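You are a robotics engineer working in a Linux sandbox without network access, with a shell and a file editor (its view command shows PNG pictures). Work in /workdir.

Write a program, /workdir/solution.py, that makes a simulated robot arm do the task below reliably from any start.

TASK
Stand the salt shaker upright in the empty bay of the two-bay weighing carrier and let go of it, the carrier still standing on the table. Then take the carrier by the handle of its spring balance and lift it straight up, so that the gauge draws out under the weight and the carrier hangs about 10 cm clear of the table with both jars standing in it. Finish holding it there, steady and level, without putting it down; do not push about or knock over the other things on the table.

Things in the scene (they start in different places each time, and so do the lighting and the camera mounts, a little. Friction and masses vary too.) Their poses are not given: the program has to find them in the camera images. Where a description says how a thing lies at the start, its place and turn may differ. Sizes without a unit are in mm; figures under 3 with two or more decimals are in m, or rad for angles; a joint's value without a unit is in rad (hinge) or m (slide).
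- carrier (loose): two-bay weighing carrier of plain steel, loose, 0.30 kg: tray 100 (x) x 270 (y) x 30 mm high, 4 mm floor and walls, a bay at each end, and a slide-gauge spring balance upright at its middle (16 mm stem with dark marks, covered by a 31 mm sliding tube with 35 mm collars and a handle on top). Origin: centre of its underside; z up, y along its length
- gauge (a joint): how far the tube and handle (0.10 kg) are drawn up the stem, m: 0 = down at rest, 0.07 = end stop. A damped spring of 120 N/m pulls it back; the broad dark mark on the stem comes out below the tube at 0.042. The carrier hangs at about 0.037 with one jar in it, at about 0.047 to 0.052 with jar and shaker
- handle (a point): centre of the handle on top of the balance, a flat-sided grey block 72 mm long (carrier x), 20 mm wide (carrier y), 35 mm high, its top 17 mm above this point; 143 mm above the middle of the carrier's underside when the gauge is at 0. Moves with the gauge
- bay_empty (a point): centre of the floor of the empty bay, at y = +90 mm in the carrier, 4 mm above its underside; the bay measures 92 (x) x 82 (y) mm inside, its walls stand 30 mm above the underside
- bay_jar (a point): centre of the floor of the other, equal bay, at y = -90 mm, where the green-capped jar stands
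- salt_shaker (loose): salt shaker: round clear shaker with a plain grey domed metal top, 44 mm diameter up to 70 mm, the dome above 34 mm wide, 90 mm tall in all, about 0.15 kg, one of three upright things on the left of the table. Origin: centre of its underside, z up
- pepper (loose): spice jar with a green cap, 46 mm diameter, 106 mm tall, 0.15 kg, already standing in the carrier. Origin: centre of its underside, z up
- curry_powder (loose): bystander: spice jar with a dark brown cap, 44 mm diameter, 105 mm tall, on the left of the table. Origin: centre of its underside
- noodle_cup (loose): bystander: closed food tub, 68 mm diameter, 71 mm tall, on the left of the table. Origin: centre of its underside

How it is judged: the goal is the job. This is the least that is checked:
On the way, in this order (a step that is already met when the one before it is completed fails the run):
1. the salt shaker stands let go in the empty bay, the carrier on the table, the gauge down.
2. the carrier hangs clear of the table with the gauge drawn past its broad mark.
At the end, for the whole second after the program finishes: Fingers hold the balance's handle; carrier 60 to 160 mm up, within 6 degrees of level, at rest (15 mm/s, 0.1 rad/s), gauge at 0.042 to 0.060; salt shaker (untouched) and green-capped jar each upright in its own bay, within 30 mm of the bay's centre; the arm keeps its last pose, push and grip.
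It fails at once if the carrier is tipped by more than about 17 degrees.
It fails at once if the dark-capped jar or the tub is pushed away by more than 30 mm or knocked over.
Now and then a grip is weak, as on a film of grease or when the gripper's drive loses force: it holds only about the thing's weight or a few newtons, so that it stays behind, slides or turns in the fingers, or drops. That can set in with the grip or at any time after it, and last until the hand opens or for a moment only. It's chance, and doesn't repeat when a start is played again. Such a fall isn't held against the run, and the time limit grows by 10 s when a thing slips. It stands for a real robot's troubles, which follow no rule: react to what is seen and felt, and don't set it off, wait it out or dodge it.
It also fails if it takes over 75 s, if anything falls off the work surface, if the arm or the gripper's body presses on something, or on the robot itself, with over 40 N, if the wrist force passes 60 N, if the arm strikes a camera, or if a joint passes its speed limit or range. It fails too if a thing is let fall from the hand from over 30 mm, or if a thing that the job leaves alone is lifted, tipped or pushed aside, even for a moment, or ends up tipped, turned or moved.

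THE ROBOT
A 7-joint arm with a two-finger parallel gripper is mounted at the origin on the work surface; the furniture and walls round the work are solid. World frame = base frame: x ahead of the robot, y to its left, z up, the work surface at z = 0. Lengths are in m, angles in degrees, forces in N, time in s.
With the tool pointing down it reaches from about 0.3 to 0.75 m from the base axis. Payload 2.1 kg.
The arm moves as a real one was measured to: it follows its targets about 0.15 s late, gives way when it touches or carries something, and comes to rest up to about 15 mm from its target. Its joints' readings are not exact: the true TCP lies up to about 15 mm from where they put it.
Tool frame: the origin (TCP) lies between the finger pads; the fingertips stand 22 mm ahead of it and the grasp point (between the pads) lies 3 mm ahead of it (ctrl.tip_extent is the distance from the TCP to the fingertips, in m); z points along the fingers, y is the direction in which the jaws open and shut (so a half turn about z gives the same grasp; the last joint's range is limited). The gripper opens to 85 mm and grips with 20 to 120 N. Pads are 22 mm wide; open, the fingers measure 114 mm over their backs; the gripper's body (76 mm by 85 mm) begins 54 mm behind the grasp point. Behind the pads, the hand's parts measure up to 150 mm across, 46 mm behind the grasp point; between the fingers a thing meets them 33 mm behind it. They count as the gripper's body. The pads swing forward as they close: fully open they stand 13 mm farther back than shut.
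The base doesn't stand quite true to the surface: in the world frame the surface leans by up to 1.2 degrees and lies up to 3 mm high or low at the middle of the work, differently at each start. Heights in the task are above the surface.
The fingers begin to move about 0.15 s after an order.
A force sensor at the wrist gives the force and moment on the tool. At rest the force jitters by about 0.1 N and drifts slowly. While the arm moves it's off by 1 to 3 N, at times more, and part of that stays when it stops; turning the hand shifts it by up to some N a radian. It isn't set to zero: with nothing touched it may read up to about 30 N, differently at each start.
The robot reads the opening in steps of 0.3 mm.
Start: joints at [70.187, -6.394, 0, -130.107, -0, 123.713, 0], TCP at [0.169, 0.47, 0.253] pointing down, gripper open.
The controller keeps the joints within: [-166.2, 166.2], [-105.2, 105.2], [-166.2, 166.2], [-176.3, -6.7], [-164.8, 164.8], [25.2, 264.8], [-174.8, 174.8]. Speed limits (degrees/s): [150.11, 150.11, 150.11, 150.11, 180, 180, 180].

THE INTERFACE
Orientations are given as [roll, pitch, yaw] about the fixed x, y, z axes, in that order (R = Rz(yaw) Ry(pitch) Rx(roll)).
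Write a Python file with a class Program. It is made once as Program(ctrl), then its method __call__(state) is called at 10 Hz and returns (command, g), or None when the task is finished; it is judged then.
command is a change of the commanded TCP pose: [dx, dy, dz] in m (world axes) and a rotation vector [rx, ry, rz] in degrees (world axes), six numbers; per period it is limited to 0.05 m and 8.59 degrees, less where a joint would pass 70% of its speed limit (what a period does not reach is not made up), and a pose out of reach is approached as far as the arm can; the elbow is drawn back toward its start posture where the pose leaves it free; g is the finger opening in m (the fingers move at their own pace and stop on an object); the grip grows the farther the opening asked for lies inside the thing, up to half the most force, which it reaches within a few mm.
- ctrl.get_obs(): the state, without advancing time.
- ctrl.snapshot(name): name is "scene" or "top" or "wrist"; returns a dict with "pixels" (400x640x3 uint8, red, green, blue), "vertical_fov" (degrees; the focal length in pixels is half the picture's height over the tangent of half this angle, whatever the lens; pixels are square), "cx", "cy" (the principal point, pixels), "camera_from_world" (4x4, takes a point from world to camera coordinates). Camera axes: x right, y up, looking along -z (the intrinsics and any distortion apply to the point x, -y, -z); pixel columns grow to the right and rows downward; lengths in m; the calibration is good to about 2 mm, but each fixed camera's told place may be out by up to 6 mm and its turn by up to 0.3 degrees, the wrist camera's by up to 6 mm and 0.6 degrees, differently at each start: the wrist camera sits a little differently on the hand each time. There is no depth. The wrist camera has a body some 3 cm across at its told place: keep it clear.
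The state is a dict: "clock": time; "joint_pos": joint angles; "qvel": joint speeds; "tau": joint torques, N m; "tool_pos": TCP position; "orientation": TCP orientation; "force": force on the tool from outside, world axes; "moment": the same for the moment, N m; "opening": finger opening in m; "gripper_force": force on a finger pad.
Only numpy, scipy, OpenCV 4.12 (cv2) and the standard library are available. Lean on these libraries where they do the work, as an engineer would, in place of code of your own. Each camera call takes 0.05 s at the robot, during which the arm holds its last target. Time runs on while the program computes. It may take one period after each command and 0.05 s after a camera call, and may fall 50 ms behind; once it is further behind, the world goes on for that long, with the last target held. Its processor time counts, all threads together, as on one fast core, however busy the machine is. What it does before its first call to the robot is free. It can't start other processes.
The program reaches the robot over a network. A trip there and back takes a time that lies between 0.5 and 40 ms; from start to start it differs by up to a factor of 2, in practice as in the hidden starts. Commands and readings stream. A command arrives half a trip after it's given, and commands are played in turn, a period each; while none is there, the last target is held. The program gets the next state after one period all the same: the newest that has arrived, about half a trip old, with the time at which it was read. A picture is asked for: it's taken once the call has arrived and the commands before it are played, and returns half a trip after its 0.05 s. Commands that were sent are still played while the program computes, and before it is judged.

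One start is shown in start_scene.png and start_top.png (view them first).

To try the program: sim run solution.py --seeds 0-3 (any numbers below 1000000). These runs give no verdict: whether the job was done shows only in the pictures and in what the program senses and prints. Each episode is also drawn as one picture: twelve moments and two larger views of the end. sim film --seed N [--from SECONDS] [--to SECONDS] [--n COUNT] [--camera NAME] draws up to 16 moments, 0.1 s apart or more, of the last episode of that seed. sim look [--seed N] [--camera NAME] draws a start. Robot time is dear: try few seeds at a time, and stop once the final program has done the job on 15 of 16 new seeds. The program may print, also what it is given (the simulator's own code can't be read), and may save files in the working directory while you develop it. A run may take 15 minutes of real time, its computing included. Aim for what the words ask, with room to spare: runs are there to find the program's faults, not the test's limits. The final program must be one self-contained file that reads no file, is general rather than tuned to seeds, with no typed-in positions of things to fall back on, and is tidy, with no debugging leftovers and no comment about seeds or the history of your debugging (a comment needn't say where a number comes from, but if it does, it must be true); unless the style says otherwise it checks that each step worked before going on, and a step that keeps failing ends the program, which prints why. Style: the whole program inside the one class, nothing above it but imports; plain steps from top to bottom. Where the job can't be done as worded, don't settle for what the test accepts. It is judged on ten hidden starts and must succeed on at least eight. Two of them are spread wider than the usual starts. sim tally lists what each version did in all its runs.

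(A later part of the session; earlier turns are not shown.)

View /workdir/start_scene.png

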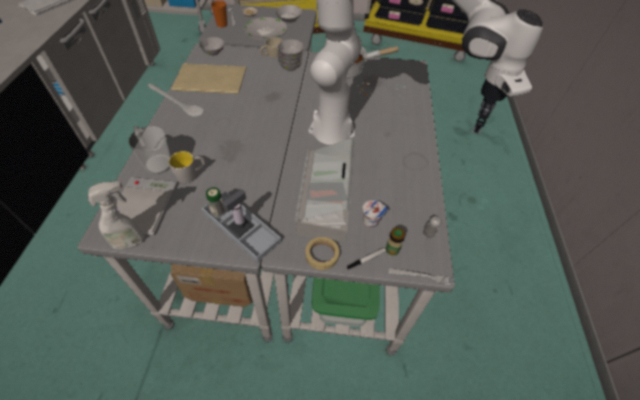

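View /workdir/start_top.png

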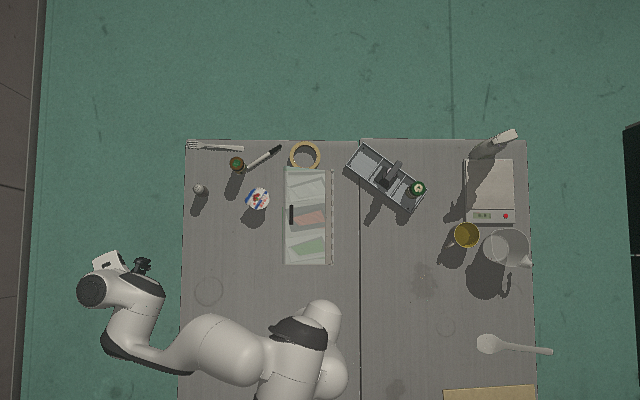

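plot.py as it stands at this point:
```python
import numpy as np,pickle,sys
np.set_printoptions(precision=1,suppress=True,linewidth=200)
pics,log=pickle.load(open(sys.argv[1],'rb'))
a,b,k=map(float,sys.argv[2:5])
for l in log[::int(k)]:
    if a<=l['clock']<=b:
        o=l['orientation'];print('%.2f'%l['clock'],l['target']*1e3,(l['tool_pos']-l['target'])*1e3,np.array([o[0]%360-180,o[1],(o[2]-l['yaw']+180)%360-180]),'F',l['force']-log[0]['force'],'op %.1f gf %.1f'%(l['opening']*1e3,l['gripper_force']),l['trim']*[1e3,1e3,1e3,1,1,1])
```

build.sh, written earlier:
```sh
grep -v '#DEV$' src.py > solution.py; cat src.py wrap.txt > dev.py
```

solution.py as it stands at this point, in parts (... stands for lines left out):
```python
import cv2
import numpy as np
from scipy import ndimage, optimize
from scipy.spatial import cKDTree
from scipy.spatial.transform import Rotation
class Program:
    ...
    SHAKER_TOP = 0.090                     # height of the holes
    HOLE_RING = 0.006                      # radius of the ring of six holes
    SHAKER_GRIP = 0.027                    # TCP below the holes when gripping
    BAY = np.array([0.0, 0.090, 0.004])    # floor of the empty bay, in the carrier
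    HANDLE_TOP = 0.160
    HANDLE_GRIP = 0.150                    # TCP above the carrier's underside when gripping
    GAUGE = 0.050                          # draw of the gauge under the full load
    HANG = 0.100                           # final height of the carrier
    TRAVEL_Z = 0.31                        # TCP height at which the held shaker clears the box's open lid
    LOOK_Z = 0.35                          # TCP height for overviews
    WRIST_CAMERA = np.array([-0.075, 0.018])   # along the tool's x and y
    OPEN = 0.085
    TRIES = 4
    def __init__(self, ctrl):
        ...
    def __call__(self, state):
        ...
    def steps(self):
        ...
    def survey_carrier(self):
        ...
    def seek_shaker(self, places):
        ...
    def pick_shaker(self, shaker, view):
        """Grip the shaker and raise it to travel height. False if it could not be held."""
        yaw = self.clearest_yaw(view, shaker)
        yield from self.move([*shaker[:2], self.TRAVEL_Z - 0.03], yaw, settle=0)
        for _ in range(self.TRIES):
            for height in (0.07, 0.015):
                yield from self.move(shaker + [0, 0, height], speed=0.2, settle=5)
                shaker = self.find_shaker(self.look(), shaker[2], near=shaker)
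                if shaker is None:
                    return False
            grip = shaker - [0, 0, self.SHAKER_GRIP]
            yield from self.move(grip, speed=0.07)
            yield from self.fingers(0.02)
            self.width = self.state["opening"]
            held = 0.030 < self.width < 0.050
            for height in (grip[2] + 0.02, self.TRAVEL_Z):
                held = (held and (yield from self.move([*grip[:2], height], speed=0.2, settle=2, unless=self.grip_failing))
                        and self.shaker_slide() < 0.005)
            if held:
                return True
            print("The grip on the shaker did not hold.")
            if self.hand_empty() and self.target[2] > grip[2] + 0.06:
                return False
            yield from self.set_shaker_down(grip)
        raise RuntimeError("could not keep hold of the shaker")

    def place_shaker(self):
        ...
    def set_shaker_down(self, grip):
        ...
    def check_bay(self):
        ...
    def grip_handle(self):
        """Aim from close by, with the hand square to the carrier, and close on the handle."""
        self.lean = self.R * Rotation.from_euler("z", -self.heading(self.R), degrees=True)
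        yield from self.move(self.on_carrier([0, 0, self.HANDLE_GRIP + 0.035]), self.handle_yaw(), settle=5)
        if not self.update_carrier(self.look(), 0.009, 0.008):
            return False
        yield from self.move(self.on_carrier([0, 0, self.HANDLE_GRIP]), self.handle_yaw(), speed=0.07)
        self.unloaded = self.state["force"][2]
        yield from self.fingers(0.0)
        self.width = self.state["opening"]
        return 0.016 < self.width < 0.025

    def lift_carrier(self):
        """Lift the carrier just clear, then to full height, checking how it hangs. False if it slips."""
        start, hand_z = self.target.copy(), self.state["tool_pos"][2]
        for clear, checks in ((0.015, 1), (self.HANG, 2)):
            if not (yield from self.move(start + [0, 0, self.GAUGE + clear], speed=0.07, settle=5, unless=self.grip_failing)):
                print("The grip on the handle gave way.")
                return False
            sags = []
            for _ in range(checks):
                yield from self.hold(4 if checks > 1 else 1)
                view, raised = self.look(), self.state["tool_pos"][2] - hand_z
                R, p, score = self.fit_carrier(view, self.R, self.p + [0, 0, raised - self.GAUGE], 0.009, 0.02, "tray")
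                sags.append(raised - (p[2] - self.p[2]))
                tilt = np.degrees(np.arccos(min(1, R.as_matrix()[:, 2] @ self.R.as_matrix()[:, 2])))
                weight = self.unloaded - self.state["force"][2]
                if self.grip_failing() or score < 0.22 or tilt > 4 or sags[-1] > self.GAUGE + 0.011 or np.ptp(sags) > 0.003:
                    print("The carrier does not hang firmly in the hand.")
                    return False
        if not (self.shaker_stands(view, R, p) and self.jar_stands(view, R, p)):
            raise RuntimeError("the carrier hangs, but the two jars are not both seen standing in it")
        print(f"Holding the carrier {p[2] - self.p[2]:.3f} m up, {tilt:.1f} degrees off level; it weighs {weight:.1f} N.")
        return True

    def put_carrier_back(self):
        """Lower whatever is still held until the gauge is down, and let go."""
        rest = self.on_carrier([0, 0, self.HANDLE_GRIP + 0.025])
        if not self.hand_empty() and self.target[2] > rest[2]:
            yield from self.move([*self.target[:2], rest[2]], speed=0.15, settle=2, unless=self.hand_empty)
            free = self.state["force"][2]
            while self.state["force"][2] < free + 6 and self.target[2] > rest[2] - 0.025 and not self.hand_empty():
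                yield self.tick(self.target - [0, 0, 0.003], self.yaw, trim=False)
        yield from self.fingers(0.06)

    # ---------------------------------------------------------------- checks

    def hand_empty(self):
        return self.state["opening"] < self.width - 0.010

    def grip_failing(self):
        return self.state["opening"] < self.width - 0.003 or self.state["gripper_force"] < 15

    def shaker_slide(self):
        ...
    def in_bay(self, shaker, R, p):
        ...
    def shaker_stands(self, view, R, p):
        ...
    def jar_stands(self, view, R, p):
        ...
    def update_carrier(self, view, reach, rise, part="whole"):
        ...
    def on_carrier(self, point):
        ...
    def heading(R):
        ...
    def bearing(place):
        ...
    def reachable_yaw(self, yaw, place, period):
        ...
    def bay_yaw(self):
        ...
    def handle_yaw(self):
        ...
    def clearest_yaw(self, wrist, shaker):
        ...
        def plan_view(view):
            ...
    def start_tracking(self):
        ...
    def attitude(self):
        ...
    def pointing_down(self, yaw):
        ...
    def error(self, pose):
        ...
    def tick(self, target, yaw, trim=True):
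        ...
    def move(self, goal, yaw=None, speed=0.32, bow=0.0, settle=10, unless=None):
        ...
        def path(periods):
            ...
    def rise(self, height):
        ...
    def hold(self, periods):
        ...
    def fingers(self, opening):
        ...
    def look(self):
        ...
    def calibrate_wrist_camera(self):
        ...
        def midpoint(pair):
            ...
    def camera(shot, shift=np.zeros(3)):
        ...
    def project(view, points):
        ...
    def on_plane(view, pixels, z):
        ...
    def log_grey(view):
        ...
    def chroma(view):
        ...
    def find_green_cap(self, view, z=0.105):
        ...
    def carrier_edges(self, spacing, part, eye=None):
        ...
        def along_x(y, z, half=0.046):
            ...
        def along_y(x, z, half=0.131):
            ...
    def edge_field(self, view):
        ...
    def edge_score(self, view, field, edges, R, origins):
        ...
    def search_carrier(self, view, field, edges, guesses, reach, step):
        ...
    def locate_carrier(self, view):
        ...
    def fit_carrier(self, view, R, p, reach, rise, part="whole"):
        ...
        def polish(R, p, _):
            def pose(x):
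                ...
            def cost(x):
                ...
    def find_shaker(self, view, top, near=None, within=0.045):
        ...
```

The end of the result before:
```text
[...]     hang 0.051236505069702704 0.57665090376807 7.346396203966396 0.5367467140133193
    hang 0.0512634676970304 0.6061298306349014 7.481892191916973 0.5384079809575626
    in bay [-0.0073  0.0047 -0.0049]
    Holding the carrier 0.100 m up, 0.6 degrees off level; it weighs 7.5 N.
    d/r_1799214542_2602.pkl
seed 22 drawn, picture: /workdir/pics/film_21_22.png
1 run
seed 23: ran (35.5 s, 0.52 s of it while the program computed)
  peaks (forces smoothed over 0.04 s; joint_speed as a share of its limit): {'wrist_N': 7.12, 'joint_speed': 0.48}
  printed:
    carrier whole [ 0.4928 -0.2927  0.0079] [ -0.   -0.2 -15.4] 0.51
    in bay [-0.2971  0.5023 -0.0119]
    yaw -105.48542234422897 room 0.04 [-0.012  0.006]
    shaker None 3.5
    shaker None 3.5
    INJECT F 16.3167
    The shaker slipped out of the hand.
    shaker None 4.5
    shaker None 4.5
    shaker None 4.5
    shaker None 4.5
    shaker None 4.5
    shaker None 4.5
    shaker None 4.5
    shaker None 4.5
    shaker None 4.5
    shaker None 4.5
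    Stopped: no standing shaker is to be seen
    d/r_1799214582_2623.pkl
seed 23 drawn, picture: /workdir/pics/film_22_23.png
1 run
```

```bash
cd /workdir; python3 plot.py d/r_1799214456_2560.pkl 25.5 34 1 | cut -c1-120; echo; python3 plot.py d/r_1799214456_2560.pkl 11.2 13.5 2 | cut -c1-120;echo; python3 plot.py d/r_1799214502_2581.pkl 12.2 16 1 | cut -c1-120; sim film --seed 21 --from 12.3 --to 15.3 --n 16 --camera wrist; sim film --seed 20 --from 26 --to 32 --n 16 --camera wrist
```

View /workdir/pics/film_20_21.png

View /workdir/pics/film_22_23.png

```text
25.55 [ 442.9 -304.1  156.7] [-1.6  1.   0.8] [-0.8 -2.  -0.7] F [ 1.9 -2.2 -0.3] op 60.0 gf 0.0 [ 2.  -2.4  0.7 -0.9 -0
25.65 [ 442.9 -304.1  156.7] [-0.8  0.2  0. ] [-0.7 -2.2 -0.7] F [ 1.1 -2.7 -0.2] op 60.0 gf 0.0 [ 2.2 -2.5  0.7 -0.9 -0
25.75 [ 442.9 -304.1  156.7] [-0.1 -0.1  0.3] [-0.5 -2.3 -0.7] F [ 1.5 -2.3  0.1] op 60.0 gf 0.0 [ 2.2 -2.5  0.7 -0.9 -0
25.85 [ 442.9 -304.1  156.7] [ 0.2 -0.1  0.4] [-0.5 -2.3 -0.6] F [ 1.4 -2.5 -0.1] op 60.0 gf 0.0 [ 2.2 -2.5  0.7 -0.9 -0
25.95 [ 442.9 -304.1  156.7] [ 0.3 -0.1  0.4] [-0.5 -2.3 -0.5] F [ 1.6 -2.5  0.2] op 57.6 gf 0.0 [ 2.2 -2.5  0.7 -0.9 -0
26.05 [ 442.9 -304.1  156.7] [ 0.3 -0.2  0.4] [-0.5 -2.4 -0.5] F [ 1.5 -2.7 -0.1] op 43.1 gf 0.0 [ 2.2 -2.5  0.7 -0.9 -0
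26.15 [ 442.9 -304.1  156.7] [ 0.2 -0.2  0.4] [-0.5 -2.4 -0.4] F [ 1.5 -2.6  0. ] op 28.1 gf 0.0 [ 2.2 -2.5  0.7 -0.9 -0
26.25 [ 442.9 -304.1  156.7] [ 0.8 -0.4  0.8] [-0.4 -2.5 -0.4] F [ 0.8 -2.5 -0. ] op 19.3 gf 60.7 [ 2.2 -2.5  0.7 -0.9 -
26.35 [ 442.9 -304.1  158.5] [ 0.8 -0.5 -1.1] [-0.4 -2.5 -0.4] F [ 1.  -1.9  0.1] op 19.3 gf 59.0 [ 2.  -2.4  0.5 -0.9 -
26.45 [ 442.9 -304.1  163.5] [ 0.8 -0.5 -6. ] [-0.4 -2.5 -0.4] F [ 1.7 -2.3 -1.1] op 20.0 gf 59.0 [ 1.7 -2.2  0.3 -0.9 -
26.55 [ 442.9 -304.1  170.7] [  0.8  -0.4 -13.3] [-0.5 -2.5 -0.4] F [ 1.7 -2.4 -1. ] op 20.0 gf 59.0 [ 1.5 -2.1  0.3 -0.
26.65 [ 442.9 -304.1  179.6] [  0.9  -0.5 -22.1] [-0.5 -2.5 -0.3] F [ 0.9 -1.7 -1.2] op 20.0 gf 59.0 [ 1.2 -1.9  0.7 -0.
26.75 [ 442.9 -304.1  189.2] [  1.4  -1.  -30.1] [-0.3 -2.6 -0.2] F [ 1.  -1.9 -2.1] op 20.0 gf 59.0 [ 0.8 -1.6  1.2 -0.
26.85 [ 442.9 -304.1  198.8] [  3.2  -2.6 -34.2] [ 0.  -3.1 -0. ] F [ 0.3 -2.1 -2.2] op 20.0 gf 59.0 [-0.2 -0.9  1.4 -0.
26.95 [ 442.9 -304.1  207.7] [  4.6  -4.4 -33.8] [ 0.4 -3.6  0. ] F [ 1.6 -2.3 -2.6] op 20.0 gf 59.0 [-1.5  0.5  1.5 -0.
27.05 [ 442.9 -304.1  214.9] [  4.4  -4.4 -30.8] [ 0.4 -3.7  0.1] F [ 1.8 -2.3 -4.3] op 20.0 gf 59.0 [-2.8  1.8  1.8 -0.
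27.15 [ 442.9 -304.1  219.9] [  3.6  -4.  -25.9] [ 0.3 -3.7  0.2] F [ 2.3 -2.3 -3.6] op 20.0 gf 59.0 [-3.9  3.   2.3  0.
27.25 [ 442.9 -304.1  221.7] [  3.   -3.6 -17.3] [ 0.2 -3.8  0.2] F [ 1.7 -3.4  0.1] op 20.0 gf 59.0 [-4.8  4.1  3.1  0.
27.35 [ 442.9 -304.1  221.7] [ 1.6 -3.  -7. ] [ 0.1 -3.8  0.3] F [ 1.6 -2.7  0.5] op 20.0 gf 59.0 [-5.3  5.   3.6  0.5  
27.45 [ 442.9 -304.1  221.7] [-0.6 -1.8 -0.6] [-0.1 -3.7  0.3] F [ 1.2 -2.3  0.7] op 20.0 gf 59.0 [-5.1  5.5  3.5  0.5  
27.55 [ 442.9 -304.1  221.7] [-2.3 -0.6  1.6] [-0.3 -3.6  0.3] F [ 1.1 -2.1  0.4] op 20.0 gf 59.0 [-4.4  5.7  3.   0.5  
27.65 [ 442.9 -304.1  221.7] [-3.   0.1  1.4] [-0.5 -3.4  0.3] F [ 1.2 -2.4 -0. ] op 20.0 gf 59.0 [-3.5  5.7  2.6  0.5  
27.75 [ 442.9 -304.1  221.7] [-2.9  0.6  1.3] [-0.5 -3.3  0.4] F [ 1.5 -2.6 -0.2] op 20.0 gf 59.0 [-2.7  5.5  2.2  0.5  
27.85 [ 442.9 -304.1  221.7] [-2.6  1.1  1.3] [-0.5 -3.3  0.4] F [ 1.6 -1.9 -0.2] op 20.0 gf 59.0 [-2.7  5.5  2.2  0.5  
27.95 [ 442.9 -304.1  217.5] [-2.3  1.5  5.4] [-0.5 -3.3  0.4] F [ 1.5 -2.3  0. ] op 20.0 gf 59.0 [-2.   5.   1.9  0.5  
28.32 [ 442.9 -304.1  207.6] [-2.3  1.6 15.4] [-0.4 -3.3  0.4] F [ 1.7 -2.3  0.1] op 20.0 gf 59.0 [-1.3  4.6  1.6  0.7  
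28.42 [ 442.9 -304.1  195.8] [-2.4  1.6 26.8] [-0.5 -3.3  0.4] F [ 1.8 -2.2  0.4] op 20.0 gf 59.0 [-0.6  4.1  1.3  0.8  
28.52 [ 442.9 -304.1  185.8] [-3.   2.1 33.1] [-0.7 -3.   0.4] F [ 1.3 -2.5  0.8] op 20.0 gf 59.0 [0.3 3.5 1.3 1.  0.4 0
28.62 [ 442.9 -304.1  181.7] [-4.7  3.2 28.2] [-1.3 -2.2  0.3] F [ 2.3 -2.8  1.1] op 20.0 gf 59.0 [1.7 2.5 1.3 1.  0.2 0
28.72 [ 442.9 -304.1  181.7] [-5.3  3.5 15.8] [-1.7 -1.5  0.3] F [ 2.2 -2.1  1.5] op 20.0 gf 59.0 [ 3.3  1.5  0.7  1.  -
28.82 [ 442.9 -304.1  181.7] [-2.8  2.2  8.7] [-1.6 -1.4  0.2] F [ 2.6 -3.5  3.6] op 20.0 gf 59.0 [ 4.2  0.8 -0.9  0.9 -
28.92 [ 442.9 -304.1  178.7] [-1.5  1.4 11.4] [-1.3 -1.5  0.1] F [-1.9 -0.8 11.3] op 20.0 gf 59.0 [ 4.2  0.8 -0.9  0.9 -
29.02 [ 442.9 -304.1  175.7] [-1.3  1.2 14.5] [-1.2 -1.5 -0. ] F [-1.5 -0.3  8.3] op 20.0 gf 59.0 [ 4.2  0.8 -0.9  0.9 -
29.12 [ 442.9 -304.1  172.7] [-1.2  1.1 17.4] [-1.2 -1.5 -0.1] F [-1.9  0.2 10.8] op 20.0 gf 59.0 [ 4.2  0.8 -0.9  0.9 -
29.22 [ 442.9 -304.1  169.7] [-0.9  0.9 20.3] [-1.1 -1.5 -0.1] F [-2.2  0.3 13.6] op 20.0 gf 59.0 [ 4.2  0.8 -0.9  0.9 -
29.32 [ 442.9 -304.1  166.7] [-0.6  0.7 23.1] [-1.1 -1.6 -0.1] F [-2.6  0.5 16.3] op 20.0 gf 59.0 [ 4.2  0.8 -0.9  0.9 -
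29.42 [ 442.9 -304.1  166.7] [-0.3  0.6 23. ] [-1.  -1.7 -0.1] F [-3.4  0.9 19.3] op 20.0 gf 59.0 [ 4.2  0.8 -0.9  0.9 -
29.52 [ 442.9 -304.1  166.7] [-0.   0.4 22.9] [-0.9 -1.8 -0.1] F [-3.6  1.1 22.2] op 20.0 gf 11.0 [ 4.2  0.8 -0.9  0.9 -
29.62 [ 442.9 -304.1  166.7] [ 0.1  0.2 22.8] [-0.8 -1.8 -0.1] F [-5.1 -1.9 21.1] op 22.4 gf 10.8 [ 4.2  0.8 -0.9  0.9 -
29.72 [ 442.9 -304.1  166.7] [-0.9 -1.8 21.8] [-0.8 -1.9 -0.4] F [-3.9 -2.3 17.8] op 37.0 gf 8.8 [ 4.2  0.8 -0.9  0.9 -0
29.82 [ 442.9 -304.1  166.7] [-1.4 -3.1 19.7] [-0.7 -2.  -0.5] F [-3.2 -2.7 15.8] op 51.9 gf 7.7 [ 4.2  0.8 -0.9  0.9 -0
29.92 [ 442.9 -304.1  166.7] [-0.4 -3.6 18. ] [-0.5 -2.1 -0.5] F [-3.3 -2.3 16.4] op 60.0 gf 7.8 [ 4.2  0.8 -0.9  0.9 -0
30.02 [ 442.9 -304.1  171.5] [-0.1 -3.5 13.1] [-0.5 -2.1 -0.4] F [-3.3 -2.4 16.8] op 60.0 gf 8.2 [ 4.2  1.9 -6.3  0.9 -0
30.12 [ 442.9 -304.1  183.6] [-0.1 -3.5  1.1] [-0.5 -2.1 -0.4] F [-3.4 -2.4 16.3] op 60.0 gf 8.1 [  4.2   2.9 -10.3   0.
30.22 [ 442.9 -304.1  199.3] [ -0.1  -3.5 -14.6] [-0.5 -2.1 -0.4] F [-3.6 -3.  16.4] op 60.0 gf 8.2 [  4.2   4.  -11.1  
30.32 [ 442.9 -304.1  214.9] [  0.   -3.4 -30.2] [-0.5 -2.1 -0.4] F [-2.9 -3.5 13.2] op 60.0 gf 6.6 [  4.2   5.  -11.1  
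30.42 [ 442.9 -304.1  227. ] [  0.8  -2.9 -41.8] [-0.5 -2.2 -0.3] F [ 0.3 -3.7  1.7] op 60.0 gf 0.7 [  4.    5.9 -11.1  
30.52 [ 442.9 -304.1  231.8] [  4.2  -1.2 -44. ] [-0.2 -2.4 -0. ] F [ 1.6 -2.3 -1.4] op 60.0 gf 0.0 [  2.7   6.2 -11.1  
30.62 [ 442.8 -303.3  231.8] [  8.6  -1.5 -33.6] [ 0.2 -2.9  0.2] F [ 1.2 -1.1 -0.8] op 60.0 gf 0.0 [  0.2   6.5 -10.   
30.72 [ 442.6 -301.8  231.7] [  9.2  -2.9 -20. ] [ 0.4 -3.1  0.1] F [ 1.6 -3.2  0.7] op 60.0 gf 0.0 [-2.5  6.6 -6.   1.2
30.82 [ 442.5 -301.   231.6] [  7.   -2.5 -11.3] [ 0.3 -3.   0.1] F [ 1.8 -2.3  0.9] op 60.0 gf 0.0 [-4.5  6.6 -2.9  1.2
30.92 [ 442.5 -301.   231.6] [ 4.7 -1.3 -8.2] [ 0.1 -2.8  0. ] F [ 1.4 -2.5  0. ] op 60.0 gf 0.0 [-5.9  6.5 -0.7  1.2 -0
31.02 [ 442.5 -301.   231.6] [ 3.  -0.7 -7.2] [-0.1 -2.6 -0. ] F [ 1.8 -2.6 -0.3] op 60.0 gf 0.0 [-6.8  6.6  1.4  1.2 -0
31.12 [ 442.5 -301.   231.6] [ 1.7 -0.6 -5.8] [-0.2 -2.5 -0.1] F [ 1.7 -2.4 -0.6] op 60.0 gf 0.0 [-7.3  6.8  3.1  1.2 -0
31.22 [ 442.5 -301.   231.6] [ 0.6 -0.7 -3.5] [-0.2 -2.5 -0.2] F [ 1.8 -2.5 -0.5] op 60.0 gf 0.0 [-7.4  7.   4.1  1.2 -0
31.32 [ 445.5 -301.8  227.5] [-3.4  0.2  3. ] [-0.2 -2.5 -0.1] F [ 1.9 -2.7  0.1] op 60.0 gf 0.0 [-7.3  7.2  4.5  1.2 -0
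31.77 [ 452.5 -303.6  217.7] [-12.    3.   15.4] [-0.2 -2.5  0.3] F [ 1.7 -2.6 -0.1] op 60.0 gf 0.0 [-6.7  7.1  4.2  1.2
31.87 [ 461.  -305.7  206. ] [-20.6   5.3  26.8] [-0.3 -2.5  0.6] F [ 1.5 -2.9  0.1] op 60.0 gf 0.0 [-6.7  7.1  4.1  1.2
31.97 [ 468.  -307.6  196.2] [-28.1   8.   34.5] [-0.4 -2.3  1. ] F [ 1.8 -2.1  1.1] op 60.0 gf 0.0 [-6.7  7.1  4.1  1.2
32.07 [ 471.  -308.3  192.1] [-30.1  10.7  31.1] [-0.8 -1.9  1.3] F [ 1.  -1.2 -0.1] op 60.0 gf 0.0 [-6.7  7.1  4.1  1.2
32.17 [ 471.  -308.3  192.1] [-25.  11.  19.] [-0.8 -1.7  1.6] F [ 0.9 -2.8  0.6] op 60.0 gf 0.0 [-6.3  6.9  3.9  1.2 -0
32.27 [ 471.  -308.3  192.1] [-18.7   9.5   7.3] [-0.8 -1.5  1.8] F [ 2.3 -2.1 -0.8] op 60.0 gf 0.0 [-1.1  4.2  2.7  1.1
32.37 [ 471.  -308.3  192.1] [-14.1   7.2   0.7] [-0.9 -1.4  1.9] F [ 2.3 -2.7 -1.5] op 60.0 gf 0.0 [ 3.1  2.   2.5  1.1
32.47 [ 471.  -308.3  192.1] [-10.6   5.    0.3] [-0.8 -1.4  1.8] F [ 1.2 -1.7 -0.5] op 60.0 gf 0.0 [ 6.3  0.5  2.4  1.1
32.57 [ 471.  -308.3  192.1] [-6.5  2.6  2.7] [-0.6 -1.7  1.5] F [ 1.9 -2.3  0.2] op 60.0 gf 0.0 [ 8.2 -0.3  1.6  1.1 -0
32.67 [ 471.1 -308.3  188.5] [-2.6  0.7  7.8] [-0.3 -2.   1. ] F [ 0.8 -1.9  0.5] op 60.0 gf 0.0 [ 9.  -0.5  0.4  1.1 -0
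32.93 [ 471.2 -308.4  180. ] [ 3.  -1.4 13.3] [-0.3 -1.9  0.1] F [ 1.5 -2.4 -0.3] op 60.0 gf 0.0 [ 8.  -0.1  0.1  1.  -0
33.03 [ 471.4 -308.5  169.9] [ 2.9 -1.3 22.2] [-0.4 -1.8 -0.1] F [ 1.3 -2.4  0.4] op 60.0 gf 0.0 [ 7.   0.3 -0.1  1.  -0
33.13 [ 471.5 -308.5  161.3] [ 2.1 -0.8 27.1] [-0.6 -1.6 -0.4] F [ 1.  -2.2  0.8] op 60.0 gf 0.0 [ 6.3  0.6 -0.2  0.9 -0
33.23 [ 471.6 -308.6  157.8] [ 2.1 -0.6 23.2] [-0.8 -1.3 -0.4] F [ 1.8 -2.6  1.2] op 60.0 gf 0.0 [ 5.6  0.8 -0.3  0.8 -0
33.33 [ 471.6 -308.6  157.8] [ 2.3 -0.4 12. ] [-0.9 -1.2 -0.4] F [ 1.8 -2.8  0.5] op 60.0 gf 0.0 [ 4.9  1.  -0.7  0.6 -0
33.43 [ 471.6 -308.6  157.8] [ 2.4 -0.2  1.8] [-0.9 -1.2 -0.4] F [ 1.4 -2.1 -0.5] op 60.0 gf 0.0 [ 4.1  1.  -0.7  0.5 -0
33.53 [ 471.6 -308.6  157.8] [ 2.9 -0.3 -3.1] [-0.8 -1.2 -0.4] F [ 1.2 -2.7 -0.9] op 60.0 gf 0.0 [ 3.3  1.1  0.2  0.5 -0
33.63 [ 471.6 -308.6  157.8] [ 3.6 -0.7 -3.3] [-0.6 -1.4 -0.4] F [ 1.4 -2.7  0.1] op 60.0 gf 0.0 [ 2.2  1.3  1.2  0.5 -0
33.73 [ 471.6 -308.6  157.8] [ 4.1 -1.  -3. ] [-0.5 -1.5 -0.4] F [ 1.5 -2.7  0.3] op 60.0 gf 0.0 [ 1.   1.6  2.1  0.5 -0
33.83 [ 471.6 -308.6  157.8] [ 4.1 -1.  -2.8] [-0.5 -1.5 -0.4] F [ 1.6 -2.7  0. ] op 60.0 gf 0.0 [-0.2  1.9  2.9  0.5 -0
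33.93 [ 471.6 -308.6  157.8] [ 4.  -1.1 -2.1] [-0.4 -1.5 -0.4] F [ 1.7 -2.7 -0. ] op 60.0 gf 0.0 [-1.5  2.2  3.5  0.5 -0

11.32 [410.5 216.9  63.2] [ 2.4  1.2 -0.1] [-0.1 -0.3  0. ] F [ 0.2 -0.2  0.3] op 54.9 gf 0.0 [ 2.2 -0.3  3.8 -0.3 -1.  
11.52 [410.5 216.9  63.2] [3.3 1.6 1.5] [-0.2 -0.5  0. ] F [ 0.6  0.1 -0.6] op 34.9 gf 59.1 [ 2.2 -0.3  3.8 -0.3 -1.  -0
11.72 [410.5 216.9  78. ] [  2.7   1.2 -13.7] [-0.2 -0.4  0. ] F [ 0.6  0.4 -1. ] op 36.6 gf 59.0 [ 0.5 -1.1  3.2 -0.4 -
11.92 [410.5 216.9  83.2] [  3.8   1.9 -16.7] [-0.3 -0.7  0. ] F [ 0.1  0.8 -2.9] op 37.3 gf 59.0 [-1.5 -2.   3.8 -0.4 -
12.12 [410.5 216.9  87.6] [ 6.6  3.5 -8.2] [-0.7 -1.3  0.1] F [ 1.   0.6 -0.9] op 37.3 gf 59.0 [-5.4 -4.   6.7 -0.5 -0.6
12.40 [410.5 216.9 118.6] [  1.5   0.6 -34.3] [-0.6 -1.   0.1] F [ 0.3 -0.  -1.8] op 37.3 gf 59.0 [-6.6 -4.6  6.6 -0.7 -
12.60 [410.5 216.9 168.5] [  0.6  -0.2 -69.6] [-0.6 -0.8  0.1] F [-0.1  0.3 -2.9] op 37.3 gf 59.0 [-7.1 -4.6  6.6 -0.8  
12.80 [410.5 216.9 224.7] [  2.6   0.3 -79.2] [-0.8 -0.7  0.1] F [ 0.5 -0.2 -2.8] op 37.3 gf 59.0 [-8.3 -4.6  6.6 -0.8  
13.00 [410.5 216.9 274.6] [  1.5  -0.7 -67.8] [-1.  -0.6  0.1] F [ 0.6  0.5 -0.7] op 37.3 gf 59.0 [-9.5 -4.4  6.6 -0.8  
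13.20 [410.5 216.9 305.5] [ -2.3  -2.9 -42.7] [-1.1 -0.5  0. ] F [-0.7 -0.5 -1.4] op 37.3 gf 59.0 [-8.7 -3.   6.6 -0.7  
13.40 [410.5 216.9 310. ] [-4.1 -3.8 -7.2] [-1.1 -0.3 -0. ] F [-0.2 -0.3 -0.7] op 37.3 gf 59.0 [-6.4 -0.8  6.5 -0.5  1.3

12.25 [519.  224.3 168.8] [  1.2  -0.5 -68. ] [ 0.1 -1.3  0.1] F [-0.2 -0.4 -2.9] op 34.6 gf 59.1 [-9.4 -3.   6.1 -0.2  
12.35 [519.  224.3 196.8] [  1.2  -1.  -74.8] [-0.  -1.4  0.1] F [-0.1 -0.3 -2.3] op 34.6 gf 59.1 [-9.7 -2.7  6.1 -0.2  
12.45 [519.  224.3 224.9] [  1.3  -1.1 -74.9] [-0.1 -1.4 -0. ] F [-0.2 -1.6 -2.3] op 34.6 gf 59.1 [-10.1  -2.4   6.1  -0
12.55 [519.  224.3 251.3] [  0.6  -1.3 -70.8] [-0.2 -1.3 -0.2] F [ 0.1  0.3 -1.8] op 34.6 gf 59.1 [-10.3  -2.    6.1  -0
12.65 [519.  224.3 247.8] [ -0.9  -1.6 -37. ] [-0.2 -1.2 -0.3] F [-0.8 -1.9 -1. ] op 38.3 gf 0.0 [-10.   -1.5   6.1  -0.
12.82 [519.  224.3 238.2] [-2.9 -2.  18.1] [-0.2 -1.2 -0.4] F [1.2 1.  2.7] op 46.4 gf 0.0 [-9.1 -0.9  6.1 -0.1  1.4 -1.
12.92 [519.  224.3 223.6] [-5.3 -2.7 40.8] [-0.2 -1.  -0.5] F [-0.3 -0.7  2. ] op 46.4 gf 0.0 [-7.5 -0.1  4.6 -0.1  1.6 
13.02 [519.  224.3 205.4] [-7.6 -3.4 52. ] [-0.5 -0.3 -0.5] F [ 0.2 -1.1  1.1] op 43.1 gf 0.0 [-5.3  0.9  4.6  0.   1.6 
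13.12 [519.  224.3 184.7] [-10.4  -4.3  57.9] [-1.   1.1 -0.6] F [-1.1 -0.1  1.2] op 28.5 gf 0.0 [-2.1  2.2  4.6  0.1  1
13.22 [519.  224.3 184.7] [-9.6 -3.6 39.5] [-1.2  1.7 -0.6] F [-0.4 -1.2  1.6] op 20.0 gf 0.0 [-2.1  2.2  4.6  0.1  1.4 
13.32 [519.  224.3 184.7] [-6.9 -2.1 18.9] [-1.2  1.9 -0.6] F [ 0.4 -0.  -0.5] op 20.0 gf 0.0 [-2.1  2.2  4.6  0.1  1.4 
13.42 [519.  224.3 184.7] [-4.5 -1.1  1.8] [-1.2  2.1 -0.7] F [ 0.8  0.2 -2. ] op 23.4 gf 0.0 [-2.1  2.2  4.6  0.1  1.4 
13.52 [519.  224.3 184.7] [-3.1 -0.6 -3.3] [-1.1  2.  -0.7] F [ 0.2 -0.5 -1.5] op 38.3 gf 0.0 [-2.1  2.2  4.6  0.1  1.4 
13.62 [519.  224.3 184.7] [-2.1 -0.2 -1.1] [-1.   1.8 -0.7] F [-0.1 -0.7  0.2] op 53.2 gf 0.0 [-2.1  2.2  4.6  0.1  1.4 
13.72 [519.  224.3 184.7] [-1.5  0.1  1.4] [-0.9  1.6 -0.7] F [-0.2 -0.9  0.4] op 67.8 gf 0.0 [-2.1  2.2  4.6  0.1  1.4 
13.82 [519.  224.3 184.7] [-1.3  0.2  2.3] [-0.9  1.5 -0.7] F [ 0.  -0.7  0.1] op 78.0 gf 0.0 [-2.1  2.2  4.6  0.1  1.4 
13.92 [519.  224.3 186.4] [-1.3  0.2  0.6] [-0.9  1.5 -0.7] F [ 0.2 -0.7 -0. ] op 78.0 gf 0.0 [-1.8  2.1  3.9  0.1  1.4 
14.02 [519.  224.3 191. ] [-1.3  0.2 -4. ] [-0.9  1.5 -0.7] F [ 0.3 -0.5 -0.2] op 78.0 gf 0.0 [-1.4  2.1  3.3  0.1  1.4 
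14.12 [519.  224.3 197.6] [ -1.3   0.2 -10.7] [-0.9  1.5 -0.7] F [ 0.2 -0.7  0.1] op 78.0 gf 0.0 [-1.   2.   3.   0.3  1
14.22 [519.  224.3 205.5] [ -0.9   0.4 -17.8] [-0.8  1.4 -0.7] F [ 0.  -0.4 -0.3] op 78.0 gf 0.0 [-0.7  1.9  3.1  0.4  1
14.32 [519.  224.3 213.8] [  0.8   1.  -22.6] [-0.7  1.1 -0.7] F [-0.6 -0.7  0. ] op 78.0 gf 0.0 [-1.   1.6  3.4  0.5  0
14.42 [519.  224.3 221.7] [  3.3   1.9 -23.8] [-0.4  0.4 -0.7] F [-0.1 -0.5 -0.8] op 78.0 gf 0.0 [-2.   1.   3.6  0.5  0
14.52 [519.  224.3 228.4] [  5.6   2.6 -21.7] [ 0.  -0.4 -0.7] F [ 0.4 -0.1  0.1] op 78.0 gf 0.0 [-3.7  0.2  3.7  0.5  0
14.62 [519.  224.3 233. ] [  5.6   2.4 -17.2] [ 0.2 -0.7 -0.8] F [ 0.  -0.1 -0.5] op 78.0 gf 0.0 [-5.3 -0.5  3.9  0.5  0
14.72 [519.  224.3 234.7] [  4.2   1.5 -10.5] [ 0.2 -0.9 -0.8] F [-0.1 -0.8  0.3] op 78.0 gf 0.0 [-6.6 -1.   4.   0.5  1
14.82 [519.  224.3 229.2] [2.2 0.5 1.6] [ 0.1 -0.8 -0.8] F [-0.3 -0.4  0.1] op 78.0 gf 0.0 [-7.3 -1.1  4.   0.5  1.2 -0.
14.92 [519.  224.3 215.5] [ 0.4 -0.3 19.6] [ 0.1 -0.7 -0.8] F [-0.3 -0.4  0.5] op 78.0 gf 0.0 [-7.4 -1.   3.7  0.5  1.3 
15.02 [519.  224.3 197.7] [-0.7 -0.7 38. ] [ 0.  -0.6 -0.8] F [ 0.5 -0.3  0.5] op 78.0 gf 0.0 [-7.2 -0.8  3.6  0.5  1.4 
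15.12 [519.  224.3 179.9] [-3.5 -1.8 50.8] [-0.2 -0.  -0.7] F [ 0.3 -0.1  1.5] op 78.0 gf 0.0 [-6.1 -0.3  3.6  0.5  1.4 
15.22 [519.  224.3 166.2] [-8.6 -3.8 51.3] [-0.7  1.1 -0.6] F [-0.4 -0.1  1.4] op 78.0 gf 0.0 [-3.5  0.9  3.6  0.6  1.2 
15.32 [519.  224.3 160.7] [-10.   -4.2  37.9] [-0.9  1.6 -0.6] F [0.1 0.7 0.1] op 78.0 gf 0.0 [-0.5  2.1  3.6  0.7  1.  
15.42 [519.  224.3 160.7] [-8.7 -3.3 18.3] [-0.9  1.8 -0.5] F [ 0.8 -2.2 -1.4] op 78.0 gf 0.0 [ 2.1  3.1  3.6  0.8  0.7 
15.52 [519.  224.3 160.7] [-5.5 -1.8  4.2] [-0.7  1.6 -0.5] F [ 0.5 -0.5 -1.3] op 78.0 gf 0.0 [3.7 3.7 3.2 0.9 0.4 0.1]
15.62 [519.  224.3 160.7] [-2.7 -0.7 -1.7] [-0.5  1.3 -0.5] F [ 0.4 -0.4 -1.1] op 78.0 gf 0.0 [4.5 3.9 3.8 0.9 0.4 0.2]
15.72 [519.  224.3 160.7] [-0.3  0.2 -0.7] [-0.4  0.9 -0.5] F [ 1.1 -0.2  0.7] op 78.0 gf 0.0 [4.6 3.8 4.  0.9 0.4 0.4]
15.82 [519.  224.3 160.7] [1.9 1.1 1.4] [-0.2  0.6 -0.4] F [ 0.2 -0.2  0.4] op 78.0 gf 0.0 [4.1 3.5 3.5 0.9 0.4 0.5]
15.92 [519.  224.3 167.1] [ 2.8  1.5 -4. ] [-0.2  0.5 -0.3] F [ 0.1 -0.2  0. ] op 78.0 gf 0.0 [3.2 3.  2.8 0.9 0.4 0.6]
picture: /workdir/pics/part_1_21.png
picture: /workdir/pics/part_2_20.png
```

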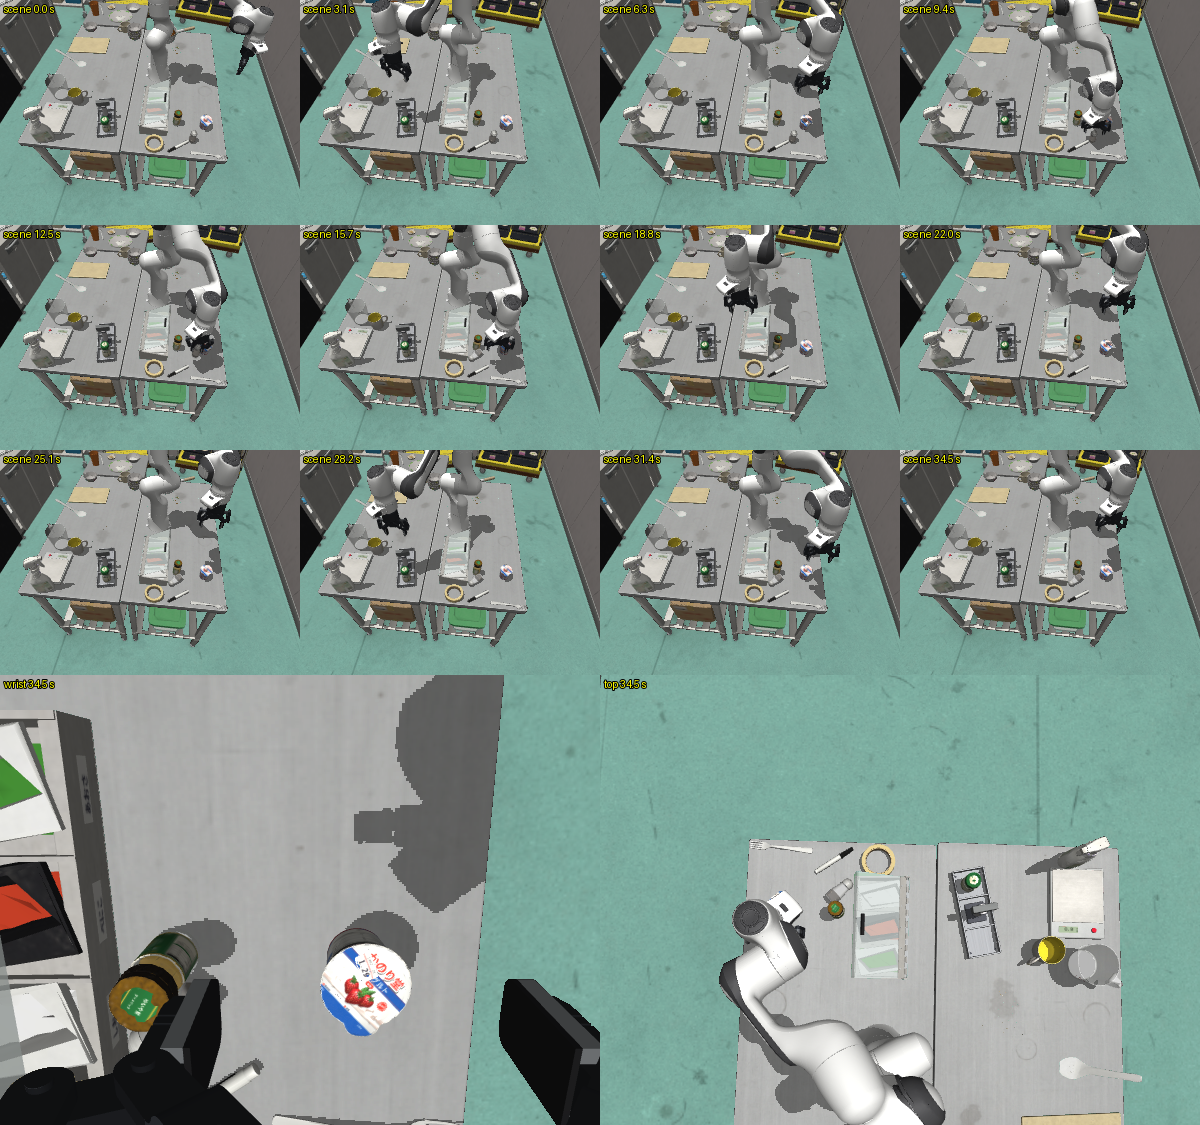

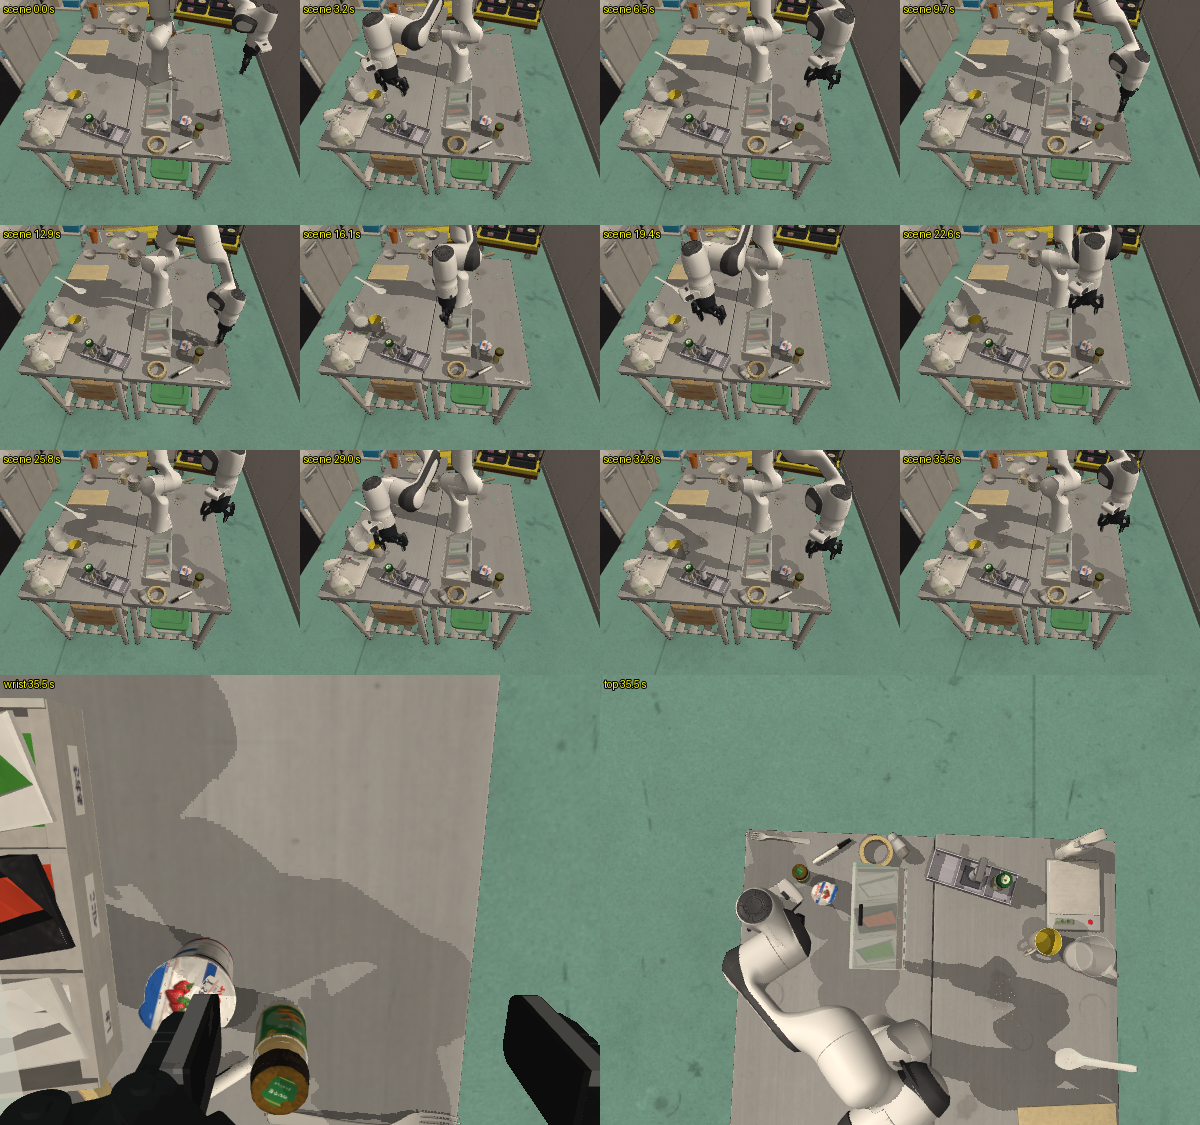

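```bash
cd /workdir; python3 - <<'E'
s=open('src.py').read()
def rep(a,b):
    global s
    assert s.count(a)==1,a
    s=s.replace(a,b)
a=s.index('        """Lower whatever is still held');b=s.index('        yield from self.fingers(0.06)\n')
s=s[:a]+'''        """Lower the hand for as long as it feels the carrier's weight, and let go."""
        rest, light = self.on_carrier([0, 0, self.HANDLE_GRIP])[2], 0
        while light < 3 and self.target[2] > rest and not self.hand_empty():
            light = light + 1 if self.load() < 2 else 0
            step = 0 if light else 0.010 if self.target[2] > rest + 0.07 else 0.003
            yield self.tick(self.target - [0, 0, step], self.yaw)
'''+s[b:]
rep('''    def hand_empty(self):''','''    def load(self):
        """The weight that has come onto the hand since it went to the handle."""
        return self.unloaded - self.state["force"][2]

    def hand_empty(self):''')
rep('''        self.lean = self.R *''','''        self.unloaded = self.state["force"][2]
        self.lean = self.R *''')
rep('''                weight = self.unloaded - self.state["force"][2]
                print("hang", sags[-1], tilt, weight, score)#DEV
                if self.grip_failing() or score < 0.22 or tilt > 4 or sags[-1] > self.GAUGE + 0.011 or np.ptp(sags) > 0.003:
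''','''                print("hang", sags[-1], tilt, self.load(), score)#DEV
                slid = sags[-1] > self.GAUGE + 0.011 or np.ptp(sags) > 0.003
                if slid or self.grip_failing() or self.load() < 4 or tilt > 4 or score < 0.22:
''')
rep("it weighs {weight:.1f} N","it weighs {self.load():.1f} N")
rep('''            print("The grip on the shaker did not hold.")
            if self.hand_empty() and self.target[2] > grip[2] + 0.06:
                return False
            yield from self.set_shaker_down(grip)
''','''            print("The grip on the shaker did not hold.")
            if self.hand_empty() and self.state["tool_pos"][2] > grip[2] + 0.06:
                return False
            yield from self.set_shaker_down(grip)
''')
open('src.py','w').write(s)
E
sh build.sh
python3 - <<'E'
import pickle,glob,numpy as np
for f in sorted(glob.glob('/workdir/d/r_*'))[:13]:
    _,L=pickle.load(open(f,'rb'))
    g=[l['gripper_force'] for i,l in enumerate(L) if i>7 and all(m['g']<.03 for m in L[i-7:i+1])]
    print(round(min(g),1),end=' ')
E
sed -i "s/'B':sh and z>.13/'B':sh and raw['gripper_force']>30 and z>.075/" inj.txt
i=24; for m in BD E; do (cat dev.py; echo "MODES='$m'"; cat inj.txt) > inj_$m.py; sim run inj_$m.py --seeds $i > o_$m.txt; i=$((i+1)); done; cat o_BD.txt o_E.txt | grep -v -e '^    shaker \[' | cut -c1-150
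```

```text
59.1 59.0 59.1 59.1 59.0 59.1 59.0 58.2 59.0 59.2 59.2 59.3 59.3 seed 24: ran (50.01 s, 2.02 s of it while the program computed)
  peaks (forces smoothed over 0.04 s; joint_speed as a share of its limit): {'wrist_N': 7.48, 'joint_speed': 0.54}
  printed:
    carrier whole [ 0.4385 -0.3749 -0.004 ] [-0.1  0.5 76.8] 0.56
    in bay [ 0.5189 -0.0225  0.0202]
    yaw -108.38838870923603 room 0.03702871902893169 [-0.018  0.021]
    INJECT B 13.675
    slide 0.0016941411129978191
    The grip on the shaker did not hold.
    slide 0.017840516223583933
    slide -0.0002806371808350243
    slide -0.0005415192519736788
    carrier end [ 0.4439 -0.3646 -0.0007] [-0.7  0.6 76.9] 0.71
    slide -0.0006266731312226347
    carrier whole [ 0.4408 -0.3702 -0.0014] [ 0.   0.1 77. ] 0.58
    in bay [0.0028 0.001  0.0031]
    carrier whole [ 0.4414 -0.3696 -0.0017] [-0.1  0.2 77.2] 0.57
    INJECT D 36.3
    hang 0.06522679449082616 0.3548174494588191 -0.016099644111235545 0.5632043519985187
    The carrier does not hang firmly in the hand.
    carrier whole [ 0.4412 -0.3686 -0.0016] [-0.   0.1 77.4] 0.6
    in bay [0.003  0.0009 0.0029]
    carrier whole [ 0.4423 -0.3676 -0.0016] [-0.   0.1 77.5] 0.58
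    hang 0.04816526649630981 0.44921102853511935 6.392209117443514 0.5155657761107393
    hang 0.04796773986297295 0.21689331506158183 6.891834124235324 0.5407775051291296
    hang 0.047922529530417896 0.19725989046842127 6.944722230166267 0.5406629821219645
    in bay [0.003  0.0007 0.0034]
    Holding the carrier 0.103 m up, 0.2 degrees off level; it weighs 6.9 N.
    d/r_1799214668_2724.pkl
seed 24 drawn, picture: /workdir/pics/film_23_24.png
1 run
seed 25: ran (36.08 s, 1.78 s of it while the program computed)
  peaks (forces smoothed over 0.04 s; joint_speed as a share of its limit): {'wrist_N': 7.74, 'joint_speed': 0.41}
  printed:
    carrier whole [ 0.3953 -0.3804  0.004 ] [  -0.5   -0.  -122.3] 0.53
    in bay [-0.4865 -0.3373 -0.003 ]
    yaw -110.02615282130938 room 0.03921421599233332 [-0.015  0.009]
    slide -0.0013774465517755706
    slide -0.0013921708065198456
    carrier end [ 0.3989 -0.3746  0.0074] [  -1.1   -0.4 -121.9] 0.67
    slide -0.0008019593414295388
    carrier whole [ 0.398  -0.3759  0.0037] [  -0.7   -1.3 -121.9] 0.54
    in bay [-0.0025 -0.003   0.0037]
    carrier whole [ 0.3996 -0.3747  0.0052] [  -0.6   -1.9 -121.7] 0.53
    hang 0.04685787991086657 0.2890763534049336 6.512051023371278 0.5156923568456815
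    INJECT E 31.0417
    The grip on the handle gave way.
    carrier whole [ 0.3986 -0.3729  0.005 ] [  -0.8   -2.  -119.9] 0.62
    shaker None 3.5
    carrier whole [ 0.398  -0.3735  0.0051] [  -0.9   -2.1 -120.1] 0.62
    shaker None 3.5
    Stopped: the shaker no longer stands in its bay
    d/r_1799214723_2745.pkl
seed 25 drawn, picture: /workdir/pics/film_24_25.png
1 run
```

View /workdir/pics/film_24_25.png

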